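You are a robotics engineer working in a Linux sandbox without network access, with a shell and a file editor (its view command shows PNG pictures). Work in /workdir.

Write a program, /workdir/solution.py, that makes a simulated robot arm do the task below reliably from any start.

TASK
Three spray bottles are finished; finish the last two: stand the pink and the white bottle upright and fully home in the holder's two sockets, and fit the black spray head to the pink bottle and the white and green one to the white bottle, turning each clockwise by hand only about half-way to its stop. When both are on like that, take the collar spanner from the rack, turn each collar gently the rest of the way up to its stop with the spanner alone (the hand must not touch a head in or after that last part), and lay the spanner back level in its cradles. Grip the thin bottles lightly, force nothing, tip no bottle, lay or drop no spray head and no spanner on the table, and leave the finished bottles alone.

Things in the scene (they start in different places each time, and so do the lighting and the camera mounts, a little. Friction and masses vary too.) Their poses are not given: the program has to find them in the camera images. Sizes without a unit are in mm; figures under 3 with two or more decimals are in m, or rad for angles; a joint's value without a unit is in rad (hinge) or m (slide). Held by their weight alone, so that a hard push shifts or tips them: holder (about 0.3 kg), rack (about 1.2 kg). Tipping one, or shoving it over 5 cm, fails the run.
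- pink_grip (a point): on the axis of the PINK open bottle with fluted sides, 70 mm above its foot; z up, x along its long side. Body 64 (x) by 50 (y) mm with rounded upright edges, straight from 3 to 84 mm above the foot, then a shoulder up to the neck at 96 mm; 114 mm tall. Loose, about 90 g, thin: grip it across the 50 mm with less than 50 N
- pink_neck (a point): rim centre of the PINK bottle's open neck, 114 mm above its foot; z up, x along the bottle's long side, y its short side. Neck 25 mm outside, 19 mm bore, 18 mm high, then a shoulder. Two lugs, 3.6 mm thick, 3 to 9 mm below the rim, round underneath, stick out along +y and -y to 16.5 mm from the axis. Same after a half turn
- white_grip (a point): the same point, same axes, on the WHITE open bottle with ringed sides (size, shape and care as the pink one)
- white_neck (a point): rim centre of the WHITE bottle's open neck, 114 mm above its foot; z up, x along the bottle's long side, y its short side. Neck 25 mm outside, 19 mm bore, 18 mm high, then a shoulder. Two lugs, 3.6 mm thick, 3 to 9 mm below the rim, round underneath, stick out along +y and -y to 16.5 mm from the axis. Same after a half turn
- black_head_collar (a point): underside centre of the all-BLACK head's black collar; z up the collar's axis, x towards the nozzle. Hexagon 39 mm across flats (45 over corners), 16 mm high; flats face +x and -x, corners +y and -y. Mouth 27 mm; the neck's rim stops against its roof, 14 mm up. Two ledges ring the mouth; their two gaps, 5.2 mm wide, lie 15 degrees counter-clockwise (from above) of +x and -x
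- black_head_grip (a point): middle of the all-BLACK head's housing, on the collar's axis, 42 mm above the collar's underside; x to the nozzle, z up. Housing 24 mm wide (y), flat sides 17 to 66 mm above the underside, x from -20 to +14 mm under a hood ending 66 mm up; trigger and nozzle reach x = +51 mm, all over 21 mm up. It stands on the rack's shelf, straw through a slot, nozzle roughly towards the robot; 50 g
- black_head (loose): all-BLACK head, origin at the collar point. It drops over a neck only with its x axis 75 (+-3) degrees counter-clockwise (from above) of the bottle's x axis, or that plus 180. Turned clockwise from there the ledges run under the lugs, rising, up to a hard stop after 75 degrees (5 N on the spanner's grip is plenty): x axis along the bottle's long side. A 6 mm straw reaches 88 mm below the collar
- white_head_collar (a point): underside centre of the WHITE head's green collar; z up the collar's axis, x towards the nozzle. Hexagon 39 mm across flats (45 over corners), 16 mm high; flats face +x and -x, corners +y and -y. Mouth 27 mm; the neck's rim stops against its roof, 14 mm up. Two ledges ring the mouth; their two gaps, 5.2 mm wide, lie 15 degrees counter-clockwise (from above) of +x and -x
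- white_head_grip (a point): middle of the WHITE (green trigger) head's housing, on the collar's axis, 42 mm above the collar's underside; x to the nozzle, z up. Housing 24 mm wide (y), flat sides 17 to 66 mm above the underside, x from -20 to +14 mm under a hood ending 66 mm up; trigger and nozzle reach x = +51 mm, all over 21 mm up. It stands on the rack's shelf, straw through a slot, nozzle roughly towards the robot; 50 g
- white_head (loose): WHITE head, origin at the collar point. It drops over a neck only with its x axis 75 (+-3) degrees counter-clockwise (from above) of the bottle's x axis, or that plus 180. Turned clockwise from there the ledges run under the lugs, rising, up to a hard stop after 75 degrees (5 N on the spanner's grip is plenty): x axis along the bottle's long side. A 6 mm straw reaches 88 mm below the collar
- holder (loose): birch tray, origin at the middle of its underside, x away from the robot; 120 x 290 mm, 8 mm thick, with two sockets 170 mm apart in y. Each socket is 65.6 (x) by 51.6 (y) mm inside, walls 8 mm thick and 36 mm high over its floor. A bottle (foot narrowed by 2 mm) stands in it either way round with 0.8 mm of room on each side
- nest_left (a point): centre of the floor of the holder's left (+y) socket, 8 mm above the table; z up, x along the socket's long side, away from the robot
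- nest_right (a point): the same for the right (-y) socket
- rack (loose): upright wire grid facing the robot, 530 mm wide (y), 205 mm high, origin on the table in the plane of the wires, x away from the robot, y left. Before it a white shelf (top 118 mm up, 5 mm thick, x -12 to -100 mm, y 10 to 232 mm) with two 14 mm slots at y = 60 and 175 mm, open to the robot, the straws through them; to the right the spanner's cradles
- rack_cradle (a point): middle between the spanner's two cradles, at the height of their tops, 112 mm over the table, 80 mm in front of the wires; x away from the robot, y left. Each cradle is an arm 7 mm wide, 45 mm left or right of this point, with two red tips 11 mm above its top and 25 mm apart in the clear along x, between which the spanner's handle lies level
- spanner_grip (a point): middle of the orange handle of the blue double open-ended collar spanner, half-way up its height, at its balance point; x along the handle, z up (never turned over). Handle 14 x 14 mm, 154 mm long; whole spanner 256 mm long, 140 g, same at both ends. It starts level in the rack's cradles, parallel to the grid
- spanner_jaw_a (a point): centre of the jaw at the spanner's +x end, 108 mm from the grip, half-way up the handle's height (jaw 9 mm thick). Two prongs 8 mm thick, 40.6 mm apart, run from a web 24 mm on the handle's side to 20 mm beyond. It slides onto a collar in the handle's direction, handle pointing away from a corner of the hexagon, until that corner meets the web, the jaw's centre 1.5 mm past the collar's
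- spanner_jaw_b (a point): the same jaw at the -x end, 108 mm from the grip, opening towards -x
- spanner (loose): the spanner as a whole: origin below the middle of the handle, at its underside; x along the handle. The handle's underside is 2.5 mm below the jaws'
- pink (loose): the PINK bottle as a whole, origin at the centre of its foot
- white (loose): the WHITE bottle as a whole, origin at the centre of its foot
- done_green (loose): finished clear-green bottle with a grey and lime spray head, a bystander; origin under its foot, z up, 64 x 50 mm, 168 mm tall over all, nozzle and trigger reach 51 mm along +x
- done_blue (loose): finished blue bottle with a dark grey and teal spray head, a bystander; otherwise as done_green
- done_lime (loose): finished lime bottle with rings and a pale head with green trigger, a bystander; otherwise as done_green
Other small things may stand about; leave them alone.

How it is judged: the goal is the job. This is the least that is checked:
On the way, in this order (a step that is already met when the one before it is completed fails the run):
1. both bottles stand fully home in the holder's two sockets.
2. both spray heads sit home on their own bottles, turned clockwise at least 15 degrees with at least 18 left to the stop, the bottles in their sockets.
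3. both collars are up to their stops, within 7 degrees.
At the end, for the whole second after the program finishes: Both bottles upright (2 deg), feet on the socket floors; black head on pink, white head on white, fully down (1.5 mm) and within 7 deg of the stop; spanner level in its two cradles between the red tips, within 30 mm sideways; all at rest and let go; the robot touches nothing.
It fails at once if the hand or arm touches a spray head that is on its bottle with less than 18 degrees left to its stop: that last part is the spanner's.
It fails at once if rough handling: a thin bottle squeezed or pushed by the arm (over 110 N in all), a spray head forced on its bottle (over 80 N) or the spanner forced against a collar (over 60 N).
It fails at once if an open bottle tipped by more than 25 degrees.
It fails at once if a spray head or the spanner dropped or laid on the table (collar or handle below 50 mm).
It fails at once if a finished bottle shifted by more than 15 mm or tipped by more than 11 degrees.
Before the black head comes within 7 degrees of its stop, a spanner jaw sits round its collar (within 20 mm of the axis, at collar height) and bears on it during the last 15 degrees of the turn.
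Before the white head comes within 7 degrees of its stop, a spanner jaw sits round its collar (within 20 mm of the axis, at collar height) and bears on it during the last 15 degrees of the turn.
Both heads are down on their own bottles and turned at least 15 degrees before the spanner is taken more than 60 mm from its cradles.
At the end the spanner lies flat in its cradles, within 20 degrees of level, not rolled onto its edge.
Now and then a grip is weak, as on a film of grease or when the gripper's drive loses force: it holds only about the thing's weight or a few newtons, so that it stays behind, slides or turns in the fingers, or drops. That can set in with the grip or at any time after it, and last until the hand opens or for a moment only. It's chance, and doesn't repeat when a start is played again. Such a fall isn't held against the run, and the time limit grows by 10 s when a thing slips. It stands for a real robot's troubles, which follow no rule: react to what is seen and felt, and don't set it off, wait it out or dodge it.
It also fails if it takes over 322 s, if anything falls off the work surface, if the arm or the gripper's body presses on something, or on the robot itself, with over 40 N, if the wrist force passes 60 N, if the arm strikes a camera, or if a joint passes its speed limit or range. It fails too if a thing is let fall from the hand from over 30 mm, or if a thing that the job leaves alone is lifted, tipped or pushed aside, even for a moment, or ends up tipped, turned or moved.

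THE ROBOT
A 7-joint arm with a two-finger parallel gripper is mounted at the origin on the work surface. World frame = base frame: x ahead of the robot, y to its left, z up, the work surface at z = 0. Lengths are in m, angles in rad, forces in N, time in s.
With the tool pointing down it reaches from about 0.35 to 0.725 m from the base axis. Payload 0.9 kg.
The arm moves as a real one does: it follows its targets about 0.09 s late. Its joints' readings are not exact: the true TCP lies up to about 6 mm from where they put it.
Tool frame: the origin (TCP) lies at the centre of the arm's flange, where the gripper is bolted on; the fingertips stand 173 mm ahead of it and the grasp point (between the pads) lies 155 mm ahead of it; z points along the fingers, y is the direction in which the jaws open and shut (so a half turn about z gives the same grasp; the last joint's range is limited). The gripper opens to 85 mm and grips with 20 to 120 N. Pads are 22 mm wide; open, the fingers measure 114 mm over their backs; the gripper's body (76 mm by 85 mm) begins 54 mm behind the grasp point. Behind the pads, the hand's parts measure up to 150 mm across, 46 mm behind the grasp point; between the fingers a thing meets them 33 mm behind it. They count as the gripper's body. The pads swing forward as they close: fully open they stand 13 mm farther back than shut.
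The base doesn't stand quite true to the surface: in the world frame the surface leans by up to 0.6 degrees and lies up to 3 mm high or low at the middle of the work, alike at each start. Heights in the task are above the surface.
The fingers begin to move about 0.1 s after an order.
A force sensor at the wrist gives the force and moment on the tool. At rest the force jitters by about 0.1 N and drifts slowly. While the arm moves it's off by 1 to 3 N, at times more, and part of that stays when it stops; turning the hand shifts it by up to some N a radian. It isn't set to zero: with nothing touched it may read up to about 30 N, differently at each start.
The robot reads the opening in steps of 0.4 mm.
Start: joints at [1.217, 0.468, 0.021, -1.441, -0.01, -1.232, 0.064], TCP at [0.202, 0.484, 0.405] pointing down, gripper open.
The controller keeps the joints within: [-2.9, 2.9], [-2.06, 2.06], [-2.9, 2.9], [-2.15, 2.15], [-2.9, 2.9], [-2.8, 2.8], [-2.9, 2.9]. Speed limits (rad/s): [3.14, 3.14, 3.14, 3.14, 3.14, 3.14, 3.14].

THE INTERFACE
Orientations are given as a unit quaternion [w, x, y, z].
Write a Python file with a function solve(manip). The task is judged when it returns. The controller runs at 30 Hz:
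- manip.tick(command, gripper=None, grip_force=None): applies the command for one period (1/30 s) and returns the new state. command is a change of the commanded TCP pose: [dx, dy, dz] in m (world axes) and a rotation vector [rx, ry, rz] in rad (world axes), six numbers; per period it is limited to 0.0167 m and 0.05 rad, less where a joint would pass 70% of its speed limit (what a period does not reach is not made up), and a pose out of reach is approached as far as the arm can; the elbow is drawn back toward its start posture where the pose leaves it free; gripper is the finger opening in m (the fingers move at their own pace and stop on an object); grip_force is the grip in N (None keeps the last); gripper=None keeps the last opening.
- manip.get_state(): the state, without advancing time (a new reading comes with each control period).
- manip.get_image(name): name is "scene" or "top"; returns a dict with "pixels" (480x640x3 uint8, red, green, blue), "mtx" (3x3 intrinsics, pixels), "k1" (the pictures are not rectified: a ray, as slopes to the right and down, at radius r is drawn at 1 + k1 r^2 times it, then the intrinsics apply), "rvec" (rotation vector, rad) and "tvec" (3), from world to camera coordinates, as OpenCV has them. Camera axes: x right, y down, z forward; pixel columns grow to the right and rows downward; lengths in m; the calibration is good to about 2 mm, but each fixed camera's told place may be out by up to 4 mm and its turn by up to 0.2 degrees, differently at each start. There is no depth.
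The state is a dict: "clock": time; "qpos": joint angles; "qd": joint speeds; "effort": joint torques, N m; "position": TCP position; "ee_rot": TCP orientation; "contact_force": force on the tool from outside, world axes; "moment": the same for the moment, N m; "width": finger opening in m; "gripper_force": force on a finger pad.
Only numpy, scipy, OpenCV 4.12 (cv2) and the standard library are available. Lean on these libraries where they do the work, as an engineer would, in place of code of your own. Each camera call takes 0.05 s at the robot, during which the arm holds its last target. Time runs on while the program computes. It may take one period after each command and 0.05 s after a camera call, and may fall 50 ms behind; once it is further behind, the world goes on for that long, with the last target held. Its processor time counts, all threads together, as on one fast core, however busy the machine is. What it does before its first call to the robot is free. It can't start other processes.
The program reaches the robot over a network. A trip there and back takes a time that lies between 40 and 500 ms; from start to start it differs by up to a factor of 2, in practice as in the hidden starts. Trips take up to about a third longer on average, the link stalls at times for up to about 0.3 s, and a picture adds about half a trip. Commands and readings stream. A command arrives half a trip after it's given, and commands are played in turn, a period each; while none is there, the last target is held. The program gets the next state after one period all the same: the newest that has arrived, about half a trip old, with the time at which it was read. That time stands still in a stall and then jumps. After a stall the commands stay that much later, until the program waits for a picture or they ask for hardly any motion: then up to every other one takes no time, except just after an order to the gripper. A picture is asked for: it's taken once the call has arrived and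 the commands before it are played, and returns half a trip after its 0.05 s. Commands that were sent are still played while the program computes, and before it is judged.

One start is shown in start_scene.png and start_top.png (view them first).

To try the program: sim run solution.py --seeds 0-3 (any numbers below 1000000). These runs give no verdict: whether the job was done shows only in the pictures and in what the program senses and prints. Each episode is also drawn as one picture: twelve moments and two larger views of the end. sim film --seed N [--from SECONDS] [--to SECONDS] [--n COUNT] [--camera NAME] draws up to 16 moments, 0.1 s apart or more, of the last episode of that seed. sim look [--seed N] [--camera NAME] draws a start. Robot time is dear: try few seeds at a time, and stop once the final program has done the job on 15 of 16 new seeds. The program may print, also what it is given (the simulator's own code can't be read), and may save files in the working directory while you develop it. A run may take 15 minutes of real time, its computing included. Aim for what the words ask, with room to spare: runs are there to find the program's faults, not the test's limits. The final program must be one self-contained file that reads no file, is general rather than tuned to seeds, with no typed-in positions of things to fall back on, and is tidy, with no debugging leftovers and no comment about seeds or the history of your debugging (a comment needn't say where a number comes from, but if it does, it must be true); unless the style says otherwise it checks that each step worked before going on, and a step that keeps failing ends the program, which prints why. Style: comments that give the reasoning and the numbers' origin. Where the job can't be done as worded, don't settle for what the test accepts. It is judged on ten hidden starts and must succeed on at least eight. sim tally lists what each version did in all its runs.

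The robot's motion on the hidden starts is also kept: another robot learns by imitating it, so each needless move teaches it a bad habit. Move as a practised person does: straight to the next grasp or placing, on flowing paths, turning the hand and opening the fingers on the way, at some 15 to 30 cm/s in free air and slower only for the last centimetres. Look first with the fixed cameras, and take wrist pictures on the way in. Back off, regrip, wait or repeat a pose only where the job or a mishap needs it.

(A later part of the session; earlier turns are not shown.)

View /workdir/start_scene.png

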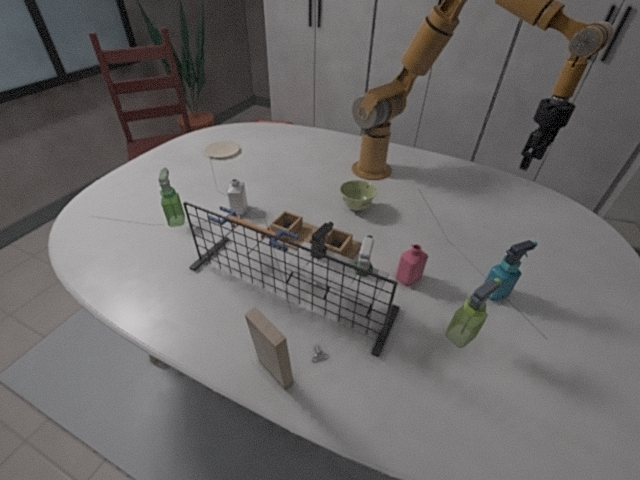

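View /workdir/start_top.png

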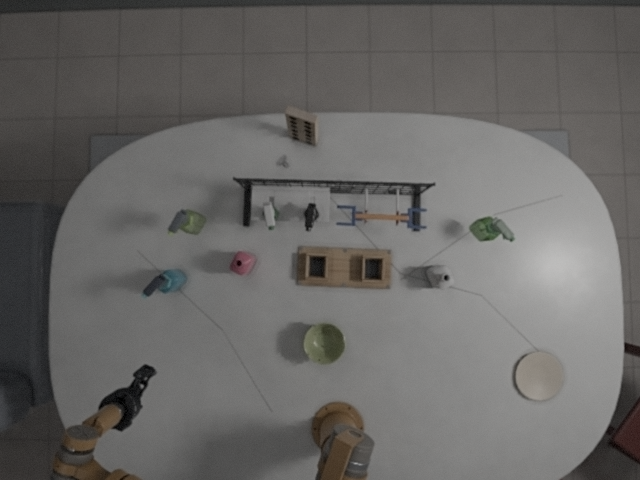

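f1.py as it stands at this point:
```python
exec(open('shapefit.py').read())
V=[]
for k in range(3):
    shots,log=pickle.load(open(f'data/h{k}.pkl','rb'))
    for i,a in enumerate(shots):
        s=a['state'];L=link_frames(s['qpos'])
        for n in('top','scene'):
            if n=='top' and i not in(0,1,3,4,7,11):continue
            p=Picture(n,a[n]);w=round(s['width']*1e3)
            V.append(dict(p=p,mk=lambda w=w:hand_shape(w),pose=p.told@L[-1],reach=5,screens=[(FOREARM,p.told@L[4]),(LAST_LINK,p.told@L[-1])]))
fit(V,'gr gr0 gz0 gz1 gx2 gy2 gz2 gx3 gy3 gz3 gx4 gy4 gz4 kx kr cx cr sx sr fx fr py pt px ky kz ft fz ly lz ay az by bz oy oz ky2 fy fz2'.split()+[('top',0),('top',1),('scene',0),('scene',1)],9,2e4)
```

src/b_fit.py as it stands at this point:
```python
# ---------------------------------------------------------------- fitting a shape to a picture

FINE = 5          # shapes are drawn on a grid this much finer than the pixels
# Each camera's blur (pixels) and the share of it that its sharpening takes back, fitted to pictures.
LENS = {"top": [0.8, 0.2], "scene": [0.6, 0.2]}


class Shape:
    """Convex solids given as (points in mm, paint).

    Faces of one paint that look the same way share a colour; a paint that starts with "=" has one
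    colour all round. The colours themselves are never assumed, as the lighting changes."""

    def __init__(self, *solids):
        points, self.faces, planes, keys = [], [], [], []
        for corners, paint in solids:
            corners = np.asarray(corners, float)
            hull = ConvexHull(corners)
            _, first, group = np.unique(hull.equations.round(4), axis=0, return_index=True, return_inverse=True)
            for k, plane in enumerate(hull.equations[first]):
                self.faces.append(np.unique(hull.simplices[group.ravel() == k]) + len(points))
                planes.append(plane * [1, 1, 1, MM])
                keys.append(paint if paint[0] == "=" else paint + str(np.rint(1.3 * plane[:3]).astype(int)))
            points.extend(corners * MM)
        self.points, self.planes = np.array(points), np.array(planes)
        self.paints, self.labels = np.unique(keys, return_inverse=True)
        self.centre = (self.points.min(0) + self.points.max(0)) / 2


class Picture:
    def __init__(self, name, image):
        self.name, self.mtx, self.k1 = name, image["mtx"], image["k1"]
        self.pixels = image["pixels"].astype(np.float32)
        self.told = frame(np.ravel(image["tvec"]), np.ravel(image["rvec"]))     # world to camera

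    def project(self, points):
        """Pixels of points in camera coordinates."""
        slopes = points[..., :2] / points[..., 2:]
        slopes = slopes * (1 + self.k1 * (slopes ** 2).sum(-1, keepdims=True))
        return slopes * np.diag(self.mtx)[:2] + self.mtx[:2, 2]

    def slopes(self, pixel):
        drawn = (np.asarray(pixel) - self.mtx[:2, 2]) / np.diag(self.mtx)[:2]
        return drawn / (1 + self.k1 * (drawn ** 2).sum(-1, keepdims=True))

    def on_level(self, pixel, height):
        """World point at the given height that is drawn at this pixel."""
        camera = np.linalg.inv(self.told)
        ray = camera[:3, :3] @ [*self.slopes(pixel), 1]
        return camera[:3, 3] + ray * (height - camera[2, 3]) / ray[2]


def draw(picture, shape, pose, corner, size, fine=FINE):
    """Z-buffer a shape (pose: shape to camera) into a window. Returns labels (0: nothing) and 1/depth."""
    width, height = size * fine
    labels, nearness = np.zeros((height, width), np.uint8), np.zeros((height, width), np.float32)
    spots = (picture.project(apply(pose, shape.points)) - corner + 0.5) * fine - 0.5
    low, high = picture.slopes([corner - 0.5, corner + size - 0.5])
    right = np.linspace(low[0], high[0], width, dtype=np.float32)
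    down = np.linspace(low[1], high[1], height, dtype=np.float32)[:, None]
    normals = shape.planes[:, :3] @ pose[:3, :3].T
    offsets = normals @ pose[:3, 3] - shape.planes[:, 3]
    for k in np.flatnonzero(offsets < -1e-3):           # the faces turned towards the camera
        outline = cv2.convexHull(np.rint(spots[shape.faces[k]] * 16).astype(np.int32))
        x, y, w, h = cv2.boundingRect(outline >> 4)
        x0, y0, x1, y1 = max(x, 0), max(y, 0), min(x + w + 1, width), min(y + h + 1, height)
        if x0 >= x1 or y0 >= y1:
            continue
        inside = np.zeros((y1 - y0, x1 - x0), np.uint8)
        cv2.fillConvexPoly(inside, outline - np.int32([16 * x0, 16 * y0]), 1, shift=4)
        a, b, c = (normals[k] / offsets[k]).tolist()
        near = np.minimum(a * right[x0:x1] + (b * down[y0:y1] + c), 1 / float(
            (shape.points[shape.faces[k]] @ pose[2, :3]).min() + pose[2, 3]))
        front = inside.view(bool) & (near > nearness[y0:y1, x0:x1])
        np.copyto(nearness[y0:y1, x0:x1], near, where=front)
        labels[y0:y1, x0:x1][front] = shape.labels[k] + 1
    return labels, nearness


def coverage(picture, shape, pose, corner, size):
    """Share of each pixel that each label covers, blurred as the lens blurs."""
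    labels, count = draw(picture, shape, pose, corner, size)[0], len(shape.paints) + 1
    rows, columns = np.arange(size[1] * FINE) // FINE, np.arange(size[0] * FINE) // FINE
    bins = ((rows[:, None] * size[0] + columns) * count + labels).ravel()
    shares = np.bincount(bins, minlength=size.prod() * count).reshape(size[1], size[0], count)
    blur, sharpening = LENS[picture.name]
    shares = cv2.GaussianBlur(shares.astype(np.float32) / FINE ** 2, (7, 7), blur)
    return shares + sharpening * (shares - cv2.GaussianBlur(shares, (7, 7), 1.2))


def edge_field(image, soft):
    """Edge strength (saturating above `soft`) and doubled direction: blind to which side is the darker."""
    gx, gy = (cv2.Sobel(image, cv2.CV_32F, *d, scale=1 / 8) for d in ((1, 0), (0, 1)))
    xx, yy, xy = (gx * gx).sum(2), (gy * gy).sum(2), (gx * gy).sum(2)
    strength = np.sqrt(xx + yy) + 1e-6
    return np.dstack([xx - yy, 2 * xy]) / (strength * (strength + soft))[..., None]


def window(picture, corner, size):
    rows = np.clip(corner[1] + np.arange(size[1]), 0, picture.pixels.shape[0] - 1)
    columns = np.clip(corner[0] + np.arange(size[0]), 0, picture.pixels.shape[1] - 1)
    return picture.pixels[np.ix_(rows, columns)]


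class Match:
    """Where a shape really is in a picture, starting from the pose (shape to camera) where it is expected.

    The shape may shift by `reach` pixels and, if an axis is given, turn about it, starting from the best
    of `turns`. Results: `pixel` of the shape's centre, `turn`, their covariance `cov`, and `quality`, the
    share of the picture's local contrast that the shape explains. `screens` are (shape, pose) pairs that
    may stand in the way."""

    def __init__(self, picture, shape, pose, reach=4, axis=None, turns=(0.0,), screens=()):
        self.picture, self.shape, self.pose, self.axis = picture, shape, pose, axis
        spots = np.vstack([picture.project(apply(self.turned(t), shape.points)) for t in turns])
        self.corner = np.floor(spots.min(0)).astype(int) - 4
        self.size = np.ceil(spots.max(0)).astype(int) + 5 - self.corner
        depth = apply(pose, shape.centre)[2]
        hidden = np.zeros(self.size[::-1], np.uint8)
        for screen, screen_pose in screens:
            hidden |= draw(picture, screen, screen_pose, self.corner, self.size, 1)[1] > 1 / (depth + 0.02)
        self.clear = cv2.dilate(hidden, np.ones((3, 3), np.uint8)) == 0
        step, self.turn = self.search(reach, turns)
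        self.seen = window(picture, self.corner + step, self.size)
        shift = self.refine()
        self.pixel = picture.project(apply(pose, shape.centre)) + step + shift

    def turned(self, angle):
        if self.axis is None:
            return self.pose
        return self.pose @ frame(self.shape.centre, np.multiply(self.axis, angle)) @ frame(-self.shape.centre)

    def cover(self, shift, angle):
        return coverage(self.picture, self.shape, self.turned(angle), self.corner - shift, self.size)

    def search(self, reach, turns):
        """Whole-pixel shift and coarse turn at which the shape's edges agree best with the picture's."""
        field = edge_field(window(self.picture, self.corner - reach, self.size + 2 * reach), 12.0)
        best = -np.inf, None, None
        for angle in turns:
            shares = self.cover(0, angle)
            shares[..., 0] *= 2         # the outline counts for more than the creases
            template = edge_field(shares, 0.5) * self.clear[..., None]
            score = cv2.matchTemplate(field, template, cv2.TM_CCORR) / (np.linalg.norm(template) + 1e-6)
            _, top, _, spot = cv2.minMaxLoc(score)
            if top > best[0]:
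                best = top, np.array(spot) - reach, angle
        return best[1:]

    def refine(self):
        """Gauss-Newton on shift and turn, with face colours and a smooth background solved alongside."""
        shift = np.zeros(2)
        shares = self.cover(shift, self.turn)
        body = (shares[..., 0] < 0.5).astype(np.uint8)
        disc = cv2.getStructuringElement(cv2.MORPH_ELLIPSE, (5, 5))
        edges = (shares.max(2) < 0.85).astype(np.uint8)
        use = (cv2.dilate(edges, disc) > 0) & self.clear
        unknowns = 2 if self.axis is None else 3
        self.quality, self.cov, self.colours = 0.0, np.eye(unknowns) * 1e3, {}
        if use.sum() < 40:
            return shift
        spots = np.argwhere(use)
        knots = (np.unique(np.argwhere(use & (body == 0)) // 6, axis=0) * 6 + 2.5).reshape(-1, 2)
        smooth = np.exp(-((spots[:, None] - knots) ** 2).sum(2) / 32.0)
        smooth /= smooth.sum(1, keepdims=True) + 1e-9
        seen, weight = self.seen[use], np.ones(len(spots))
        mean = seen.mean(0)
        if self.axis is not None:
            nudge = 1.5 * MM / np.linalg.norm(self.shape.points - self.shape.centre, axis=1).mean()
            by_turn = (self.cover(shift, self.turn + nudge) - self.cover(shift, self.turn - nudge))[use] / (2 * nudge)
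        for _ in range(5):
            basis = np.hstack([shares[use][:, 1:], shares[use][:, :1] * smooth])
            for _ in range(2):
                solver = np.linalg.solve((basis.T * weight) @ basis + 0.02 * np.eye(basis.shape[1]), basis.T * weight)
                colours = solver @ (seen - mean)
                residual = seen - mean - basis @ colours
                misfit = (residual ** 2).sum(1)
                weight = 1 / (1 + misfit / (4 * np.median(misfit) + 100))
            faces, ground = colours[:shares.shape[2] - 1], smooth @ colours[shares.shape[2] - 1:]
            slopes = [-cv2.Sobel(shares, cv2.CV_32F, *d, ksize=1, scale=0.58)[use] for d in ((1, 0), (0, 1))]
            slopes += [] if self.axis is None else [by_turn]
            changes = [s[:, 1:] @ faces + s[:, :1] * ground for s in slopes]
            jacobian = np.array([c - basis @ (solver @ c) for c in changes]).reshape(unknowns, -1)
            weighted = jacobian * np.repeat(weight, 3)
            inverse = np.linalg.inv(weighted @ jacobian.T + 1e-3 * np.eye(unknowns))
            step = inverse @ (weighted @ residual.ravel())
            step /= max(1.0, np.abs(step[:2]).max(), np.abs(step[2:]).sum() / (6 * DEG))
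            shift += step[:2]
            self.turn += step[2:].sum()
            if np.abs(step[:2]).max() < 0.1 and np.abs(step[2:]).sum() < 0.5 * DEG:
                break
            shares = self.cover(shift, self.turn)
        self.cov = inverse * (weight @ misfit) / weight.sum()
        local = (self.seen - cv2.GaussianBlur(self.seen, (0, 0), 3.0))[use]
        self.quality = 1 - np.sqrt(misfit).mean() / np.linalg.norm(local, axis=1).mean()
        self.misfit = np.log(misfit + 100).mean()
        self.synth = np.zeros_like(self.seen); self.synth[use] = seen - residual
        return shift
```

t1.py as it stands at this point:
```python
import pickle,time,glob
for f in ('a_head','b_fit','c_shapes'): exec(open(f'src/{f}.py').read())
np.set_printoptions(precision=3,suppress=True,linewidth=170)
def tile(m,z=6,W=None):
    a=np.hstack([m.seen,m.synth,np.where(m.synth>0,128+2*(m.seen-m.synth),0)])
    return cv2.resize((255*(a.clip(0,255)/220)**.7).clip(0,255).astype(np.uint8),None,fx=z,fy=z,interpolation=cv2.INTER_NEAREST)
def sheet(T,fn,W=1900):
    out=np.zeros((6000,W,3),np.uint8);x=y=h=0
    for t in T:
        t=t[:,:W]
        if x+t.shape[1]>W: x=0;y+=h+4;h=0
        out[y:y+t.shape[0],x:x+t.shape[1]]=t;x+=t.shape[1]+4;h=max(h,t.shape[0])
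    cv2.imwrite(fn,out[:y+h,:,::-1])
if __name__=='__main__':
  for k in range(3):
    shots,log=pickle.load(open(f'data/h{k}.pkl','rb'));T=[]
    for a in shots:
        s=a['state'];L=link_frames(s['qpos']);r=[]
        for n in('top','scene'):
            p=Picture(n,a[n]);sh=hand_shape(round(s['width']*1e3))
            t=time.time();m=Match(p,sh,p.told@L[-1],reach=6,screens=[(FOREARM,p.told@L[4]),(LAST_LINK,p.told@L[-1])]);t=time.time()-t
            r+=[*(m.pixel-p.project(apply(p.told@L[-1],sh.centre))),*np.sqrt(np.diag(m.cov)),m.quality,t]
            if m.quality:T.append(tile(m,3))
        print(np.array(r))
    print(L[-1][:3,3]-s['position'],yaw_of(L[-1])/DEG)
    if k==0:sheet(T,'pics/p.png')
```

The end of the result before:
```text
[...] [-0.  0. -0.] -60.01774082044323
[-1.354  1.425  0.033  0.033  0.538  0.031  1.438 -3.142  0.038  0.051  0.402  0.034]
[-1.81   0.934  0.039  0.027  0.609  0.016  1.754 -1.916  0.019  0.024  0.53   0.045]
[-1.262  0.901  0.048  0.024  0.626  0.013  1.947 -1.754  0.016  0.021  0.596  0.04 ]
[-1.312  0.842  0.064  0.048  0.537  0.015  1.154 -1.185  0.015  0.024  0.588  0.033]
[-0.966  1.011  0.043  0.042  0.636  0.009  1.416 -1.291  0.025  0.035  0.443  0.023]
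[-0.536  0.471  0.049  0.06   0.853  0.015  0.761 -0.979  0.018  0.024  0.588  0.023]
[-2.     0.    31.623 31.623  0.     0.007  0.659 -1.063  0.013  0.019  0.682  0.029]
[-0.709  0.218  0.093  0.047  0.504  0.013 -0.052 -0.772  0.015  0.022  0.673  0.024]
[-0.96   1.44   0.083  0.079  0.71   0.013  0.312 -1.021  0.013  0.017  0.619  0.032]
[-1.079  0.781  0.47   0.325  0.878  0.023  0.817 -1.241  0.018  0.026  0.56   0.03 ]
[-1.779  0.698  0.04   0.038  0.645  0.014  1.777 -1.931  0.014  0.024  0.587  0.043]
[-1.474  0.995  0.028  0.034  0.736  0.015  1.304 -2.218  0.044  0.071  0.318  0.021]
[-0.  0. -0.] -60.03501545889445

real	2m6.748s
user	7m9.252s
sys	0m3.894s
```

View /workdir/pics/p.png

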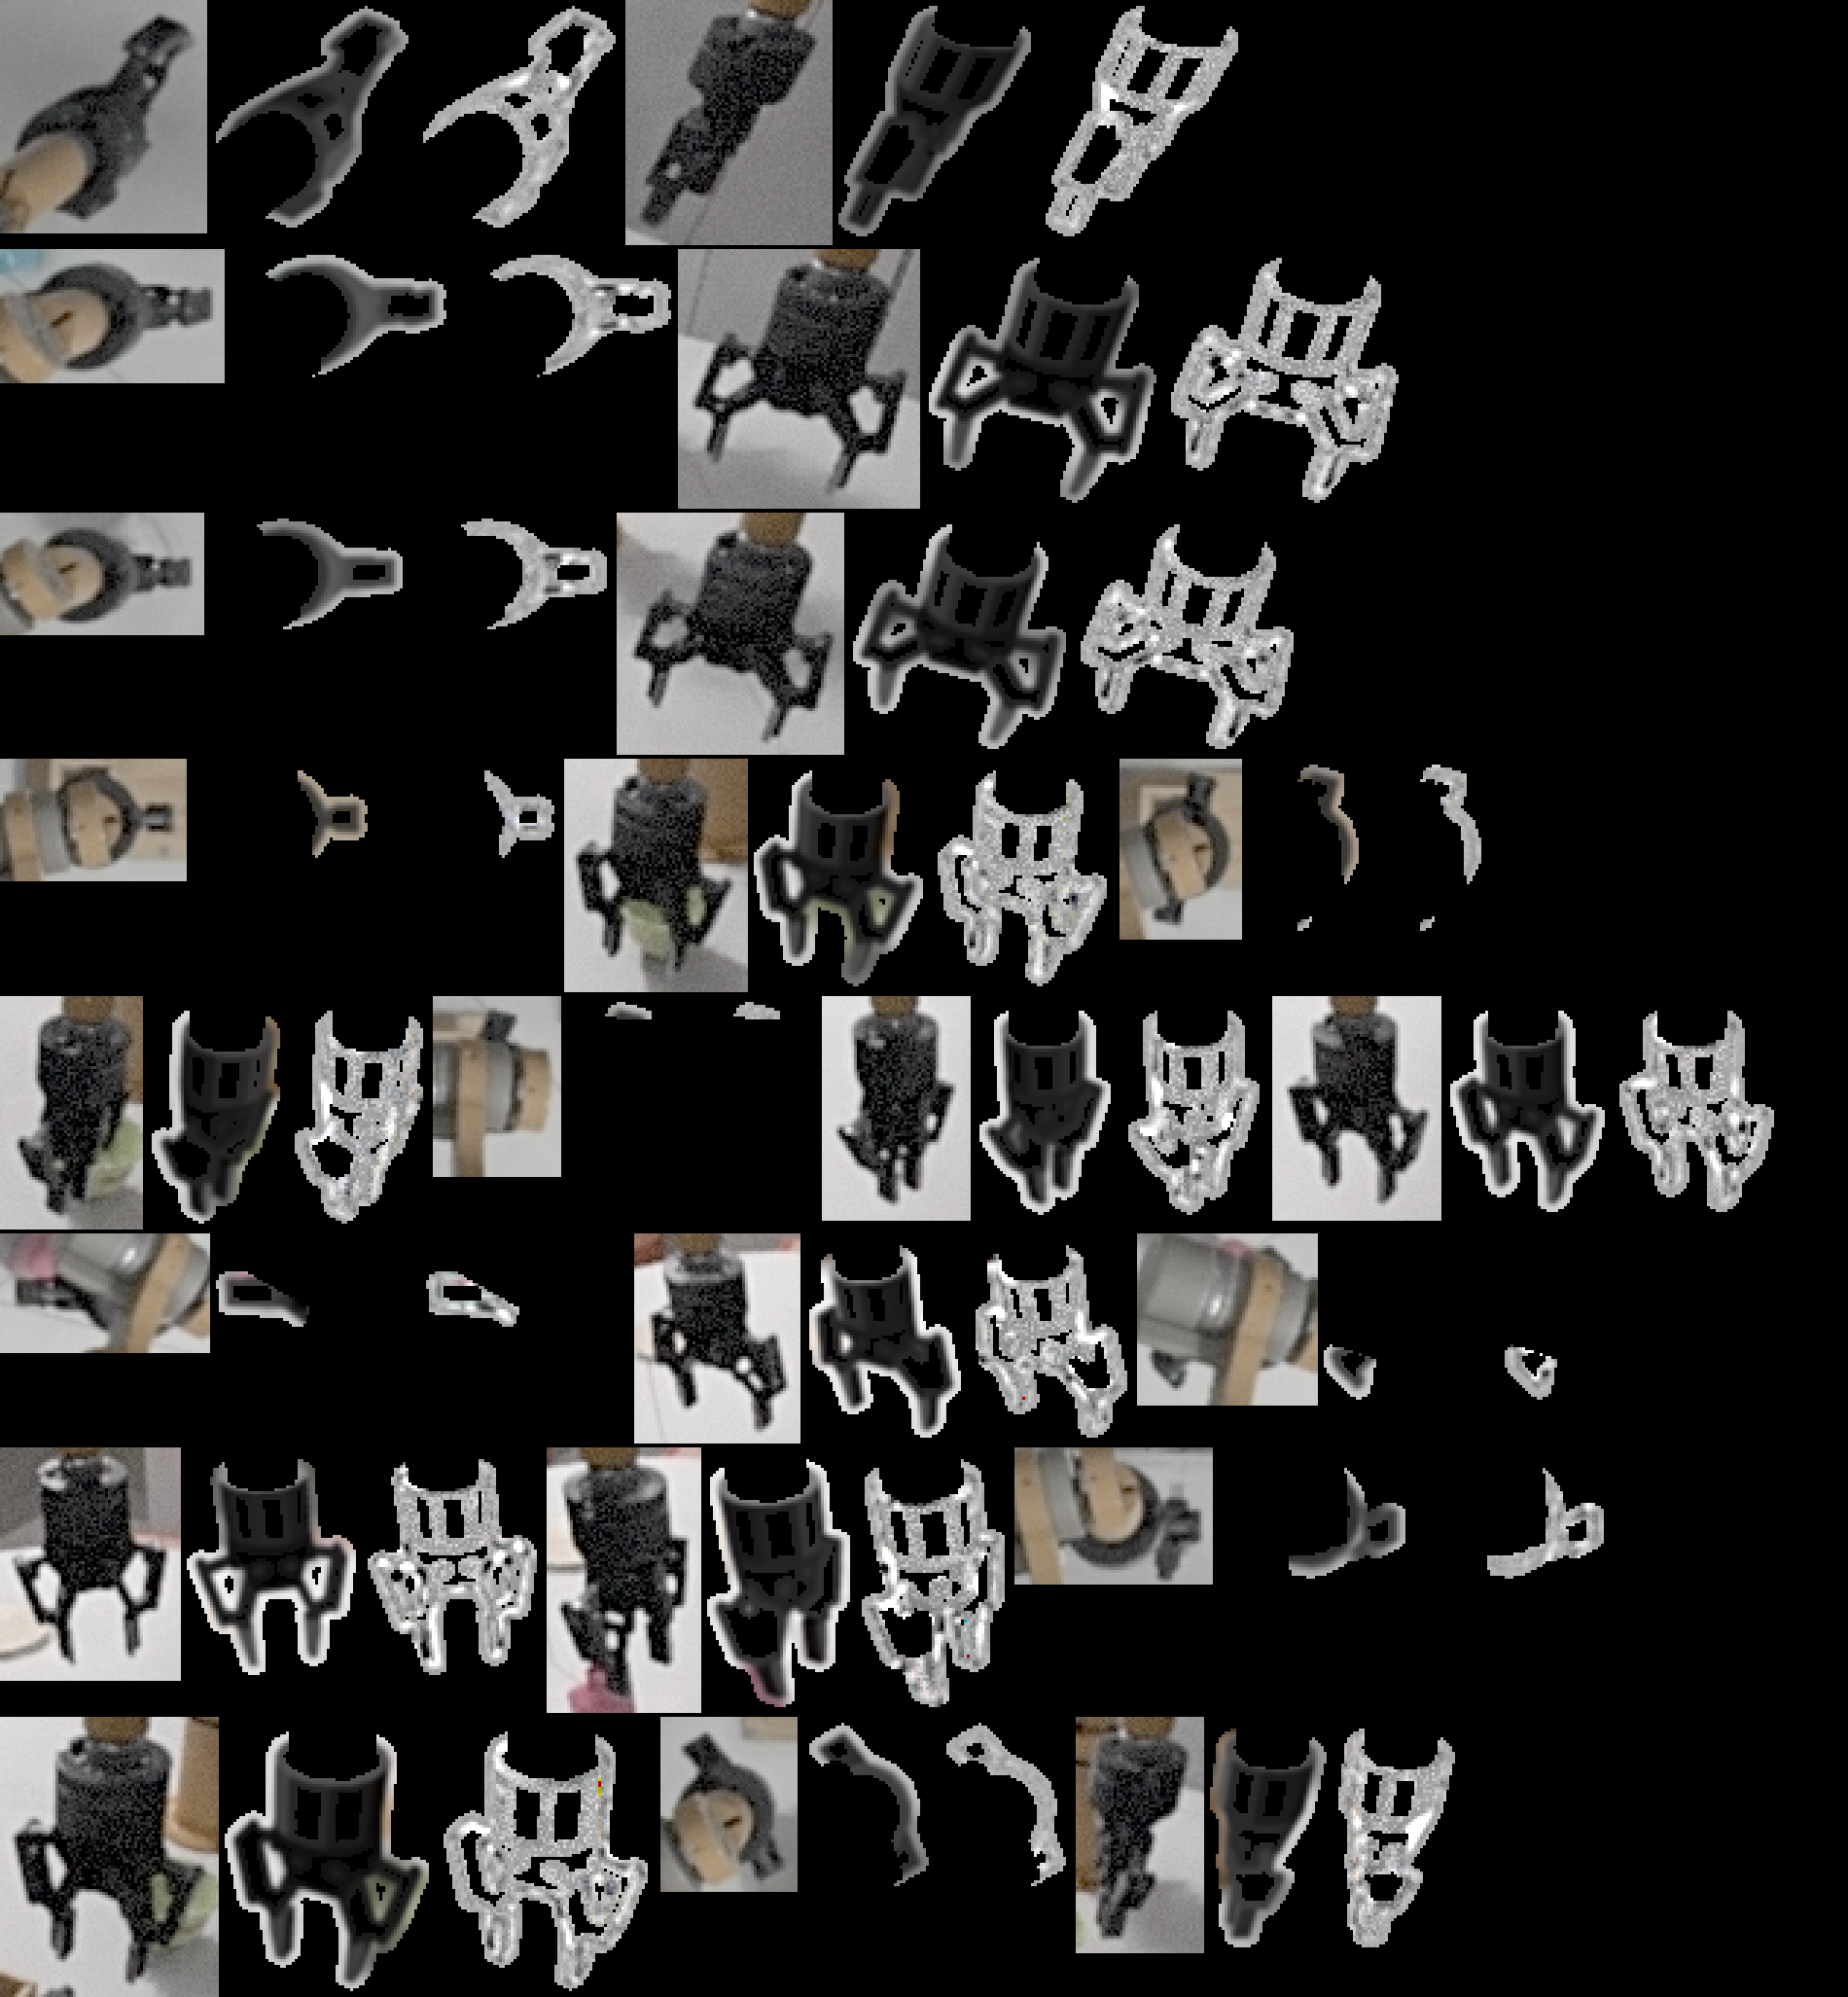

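```bash
cd /workdir; python3 - <<'E'
s=open('src/b_fit.py').read()
s=s.replace('''        self.pixels = image["pixels"].astype(np.float32)
''','''        # Lenses blur light, not grey values, so work in linear light, scaled to make the table 180.
        light = ((np.arange(256, dtype=np.float32) / 255) ** 2.2)[image["pixels"]]
        self.pixels = light * (180 / np.percentile(light[150:330:4, 170:470:4], 65, axis=(0, 1))).astype(np.float32)
''')
s=s.replace('''            slopes = [-cv2.Sobel(shares, cv2.CV_32F, *d, ksize=1, scale=0.58)[use] for d in ((1, 0), (0, 1))]''',
'''            slopes = [cv2.filter2D(shares, -1, stencil)[use] for stencil in (SLOPE, SLOPE.T)]''')
s=s.replace("\n\n\nclass Shape:","\nSLOPE = np.float32([[-1, 8, 0, -8, 1]]) / 12      # change of a picture per pixel of shift\n\n\nclass Shape:")
s=s.replace("for _ in range(5):","for _ in range(8):").replace("max() < 0.1 and np.abs(step[2:]).sum() < 0.5 * DEG","max() < 0.04 and np.abs(step[2:]).sum() < 0.3 * DEG")
s=s.replace("4 * np.median(misfit) + 100","6 * np.median(misfit) + 300")
open('src/b_fit.py','w').write(s)
s=open('t1.py').read().replace("(255*(a.clip(0,255)/220)**.7)","(255*(a.clip(0,255)/240)**.5)").replace("128+2*(m.seen-m.synth)","80+1.5*(m.seen-m.synth)").replace("m.synth>0","m.synth!=0")
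open('t1.py','w').write(s)
E
export OMP_NUM_THREADS=1 OPENBLAS_NUM_THREADS=1; time python3 f1.py; python3 t1.py
```

View /workdir/pics/p.png

```text
0 0.2630617802521695 0.6423232631317705
1 0.23131599078583714 0.6699763839016747
2 0.22547020326459077 0.6772196210286585
3 0.22457024191678834 0.6781165028149786
4 0.223582623207912 0.6800428043331166
5 0.2229644898259157 0.6800158706613415
6 0.22206237222878536 0.6811728735788468
7 0.22148760162161038 0.6809211151554495
8 0.22153357880254726 0.6817102402139512
{'gr': 36.71, 'gr0': 37.1, 'gz0': -2.52, 'gz1': 40.58, 'gx2': 23.27, 'gy2': 34.2, 'gz2': 55.22, 'gx3': 11.54, 'gy3': 37.32, 'gz3': 73.59, 'gx4': 13.79, 'gy4': 21.02, 'gz4': 94.61, 'kx': 4.95, 'kr': 5.18, 'cx': 12.2, 'cr': 5.44, 'sx': 12.5, 'sr': 5.89, 'fx': 8.02, 'fr': 4.67, 'py': 7.86, 'pt': 7.03, 'px': 8.83, 'ky': 31.07, 'kz': -4.15, 'ft': 13.21, 'fz': 18.15, 'ly': 35.8, 'lz': 42.16, 'ay': 14.36, 'az': 70.73, 'by': 29.81, 'bz': 65.45, 'oy': 2.61, 'oz': -2.22, 'ky2': 1.23, 'fy': -0.6, 'fz2': 2.39, ('top', 0): 0.77, ('top', 1): 0.33, ('scene', 0): 0.69, ('scene', 1): 0.21}
[-1.398  0.824  0.024  0.021  0.691  0.035  0.742 -1.435  0.028  0.034  0.562  0.037]
[-2.036  0.149  0.024  0.019  0.727  0.015  0.922 -0.477  0.009  0.012  0.694  0.094]
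[-1.608  0.306  0.032  0.021  0.655  0.039  1.162 -0.195  0.011  0.014  0.687  0.057]
[-1.501  0.09   0.029  0.027  0.8    0.013  0.532 -0.056  0.008  0.013  0.733  0.056]
[-1.305  0.26   0.028  0.033  0.802  0.017  0.523 -0.074  0.012  0.018  0.609  0.029]
[-1.055 -0.146  0.051  0.048  0.861  0.015 -0.021  0.002  0.011  0.014  0.728  0.015]
[-5.    -1.    31.623 31.623  0.     0.007 -0.01   0.017  0.007  0.013  0.777  0.018]
[-1.273 -0.174  0.044  0.037  0.607  0.016 -0.756 -0.145  0.009  0.014  0.737  0.034]
[-1.547  0.186  0.039  0.057  0.706  0.019 -0.262 -0.024  0.007  0.011  0.709  0.046]
[-6.     2.    31.623 31.623  0.     0.008  0.012 -0.235  0.009  0.015  0.669  0.036]
[-2.288 -0.121  0.028  0.037  0.713  0.019  0.997 -0.153  0.007  0.011  0.723  0.068]
[-1.458  0.424  0.018  0.017  0.854  0.018  0.562 -0.352  0.02   0.032  0.468  0.043]
[-0.  0. -0.] -60.020604939378735
[ 0.003  2.463  0.022  0.019  0.694  0.032  0.667 -0.62   0.021  0.028  0.575  0.042]
[-1.136  1.235  0.027  0.023  0.683  0.021  1.113 -0.071  0.013  0.016  0.671  0.046]
[-0.884  1.169  0.039  0.028  0.646  0.017  1.574  0.031  0.011  0.013  0.686  0.059]
[-0.624  0.56   0.032  0.031  0.691  0.014  0.763  0.386  0.012  0.018  0.665  0.053]
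[-0.595  0.6    0.057  0.055  0.551  0.021  0.878  0.41   0.016  0.023  0.608  0.027]
[-0.071  0.349  0.105  0.088  0.664  0.013  0.071  0.559  0.012  0.017  0.71   0.035]
[-2.    -1.    31.623 31.623  0.     0.007  0.131  0.547  0.009  0.015  0.745  0.033]
[ 0.018 -0.546  0.073  0.055  0.618  0.014 -0.708  0.388  0.011  0.015  0.751  0.036]
[-0.241  0.252  0.045  0.05   0.739  0.015 -0.176  0.332  0.009  0.013  0.699  0.047]
[-2.     0.    31.623 31.623  0.     0.008  0.099  0.077  0.01   0.015  0.678  0.03 ]
[-1.623  0.37   0.033  0.034  0.639  0.021  1.159  0.006  0.01   0.016  0.688  0.047]
[-0.428  1.361  0.02   0.021  0.83   0.018  0.786  0.168  0.022  0.037  0.541  0.027]
[-0.  0. -0.] -60.01774082044323
[-0.933  1.214  0.021  0.019  0.714  0.032  1.181 -2.39   0.021  0.03   0.602  0.034]
[-1.563  0.82   0.027  0.019  0.705  0.02   1.519 -1.491  0.012  0.017  0.646  0.094]
[-1.378  0.875  0.032  0.022  0.699  0.017  1.821 -1.219  0.011  0.015  0.683  0.056]
[-1.212  0.757  0.046  0.035  0.62   0.013  1.193 -0.835  0.01   0.017  0.692  0.046]
[-0.897  1.059  0.031  0.031  0.735  0.012  1.316 -0.858  0.013  0.019  0.621  0.028]
[-0.667  0.609  0.045  0.045  0.858  0.011  0.685 -0.512  0.011  0.016  0.701  0.037]
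[-2.     0.    31.623 31.623  0.     0.007  0.675 -0.68   0.009  0.014  0.775  0.037]
[-0.748  0.677  0.079  0.04   0.544  0.03   0.063 -0.349  0.01   0.015  0.746  0.04 ]
[-0.963  1.273  0.054  0.055  0.804  0.019  0.419 -0.622  0.008  0.011  0.708  0.057]
[ 0.249  0.272  0.409  0.234  0.907  0.032  0.843 -0.859  0.011  0.018  0.665  0.04 ]
[-1.713  0.75   0.029  0.032  0.707  0.019  1.74  -1.344  0.008  0.014  0.715  0.073]
[-1.276  0.937  0.019  0.021  0.843  0.018  1.176 -1.193  0.025  0.038  0.441  0.026]
[-0.  0. -0.] -60.03501545889445

real	2m9.412s
user	7m14.008s
sys	0m3.310s
```

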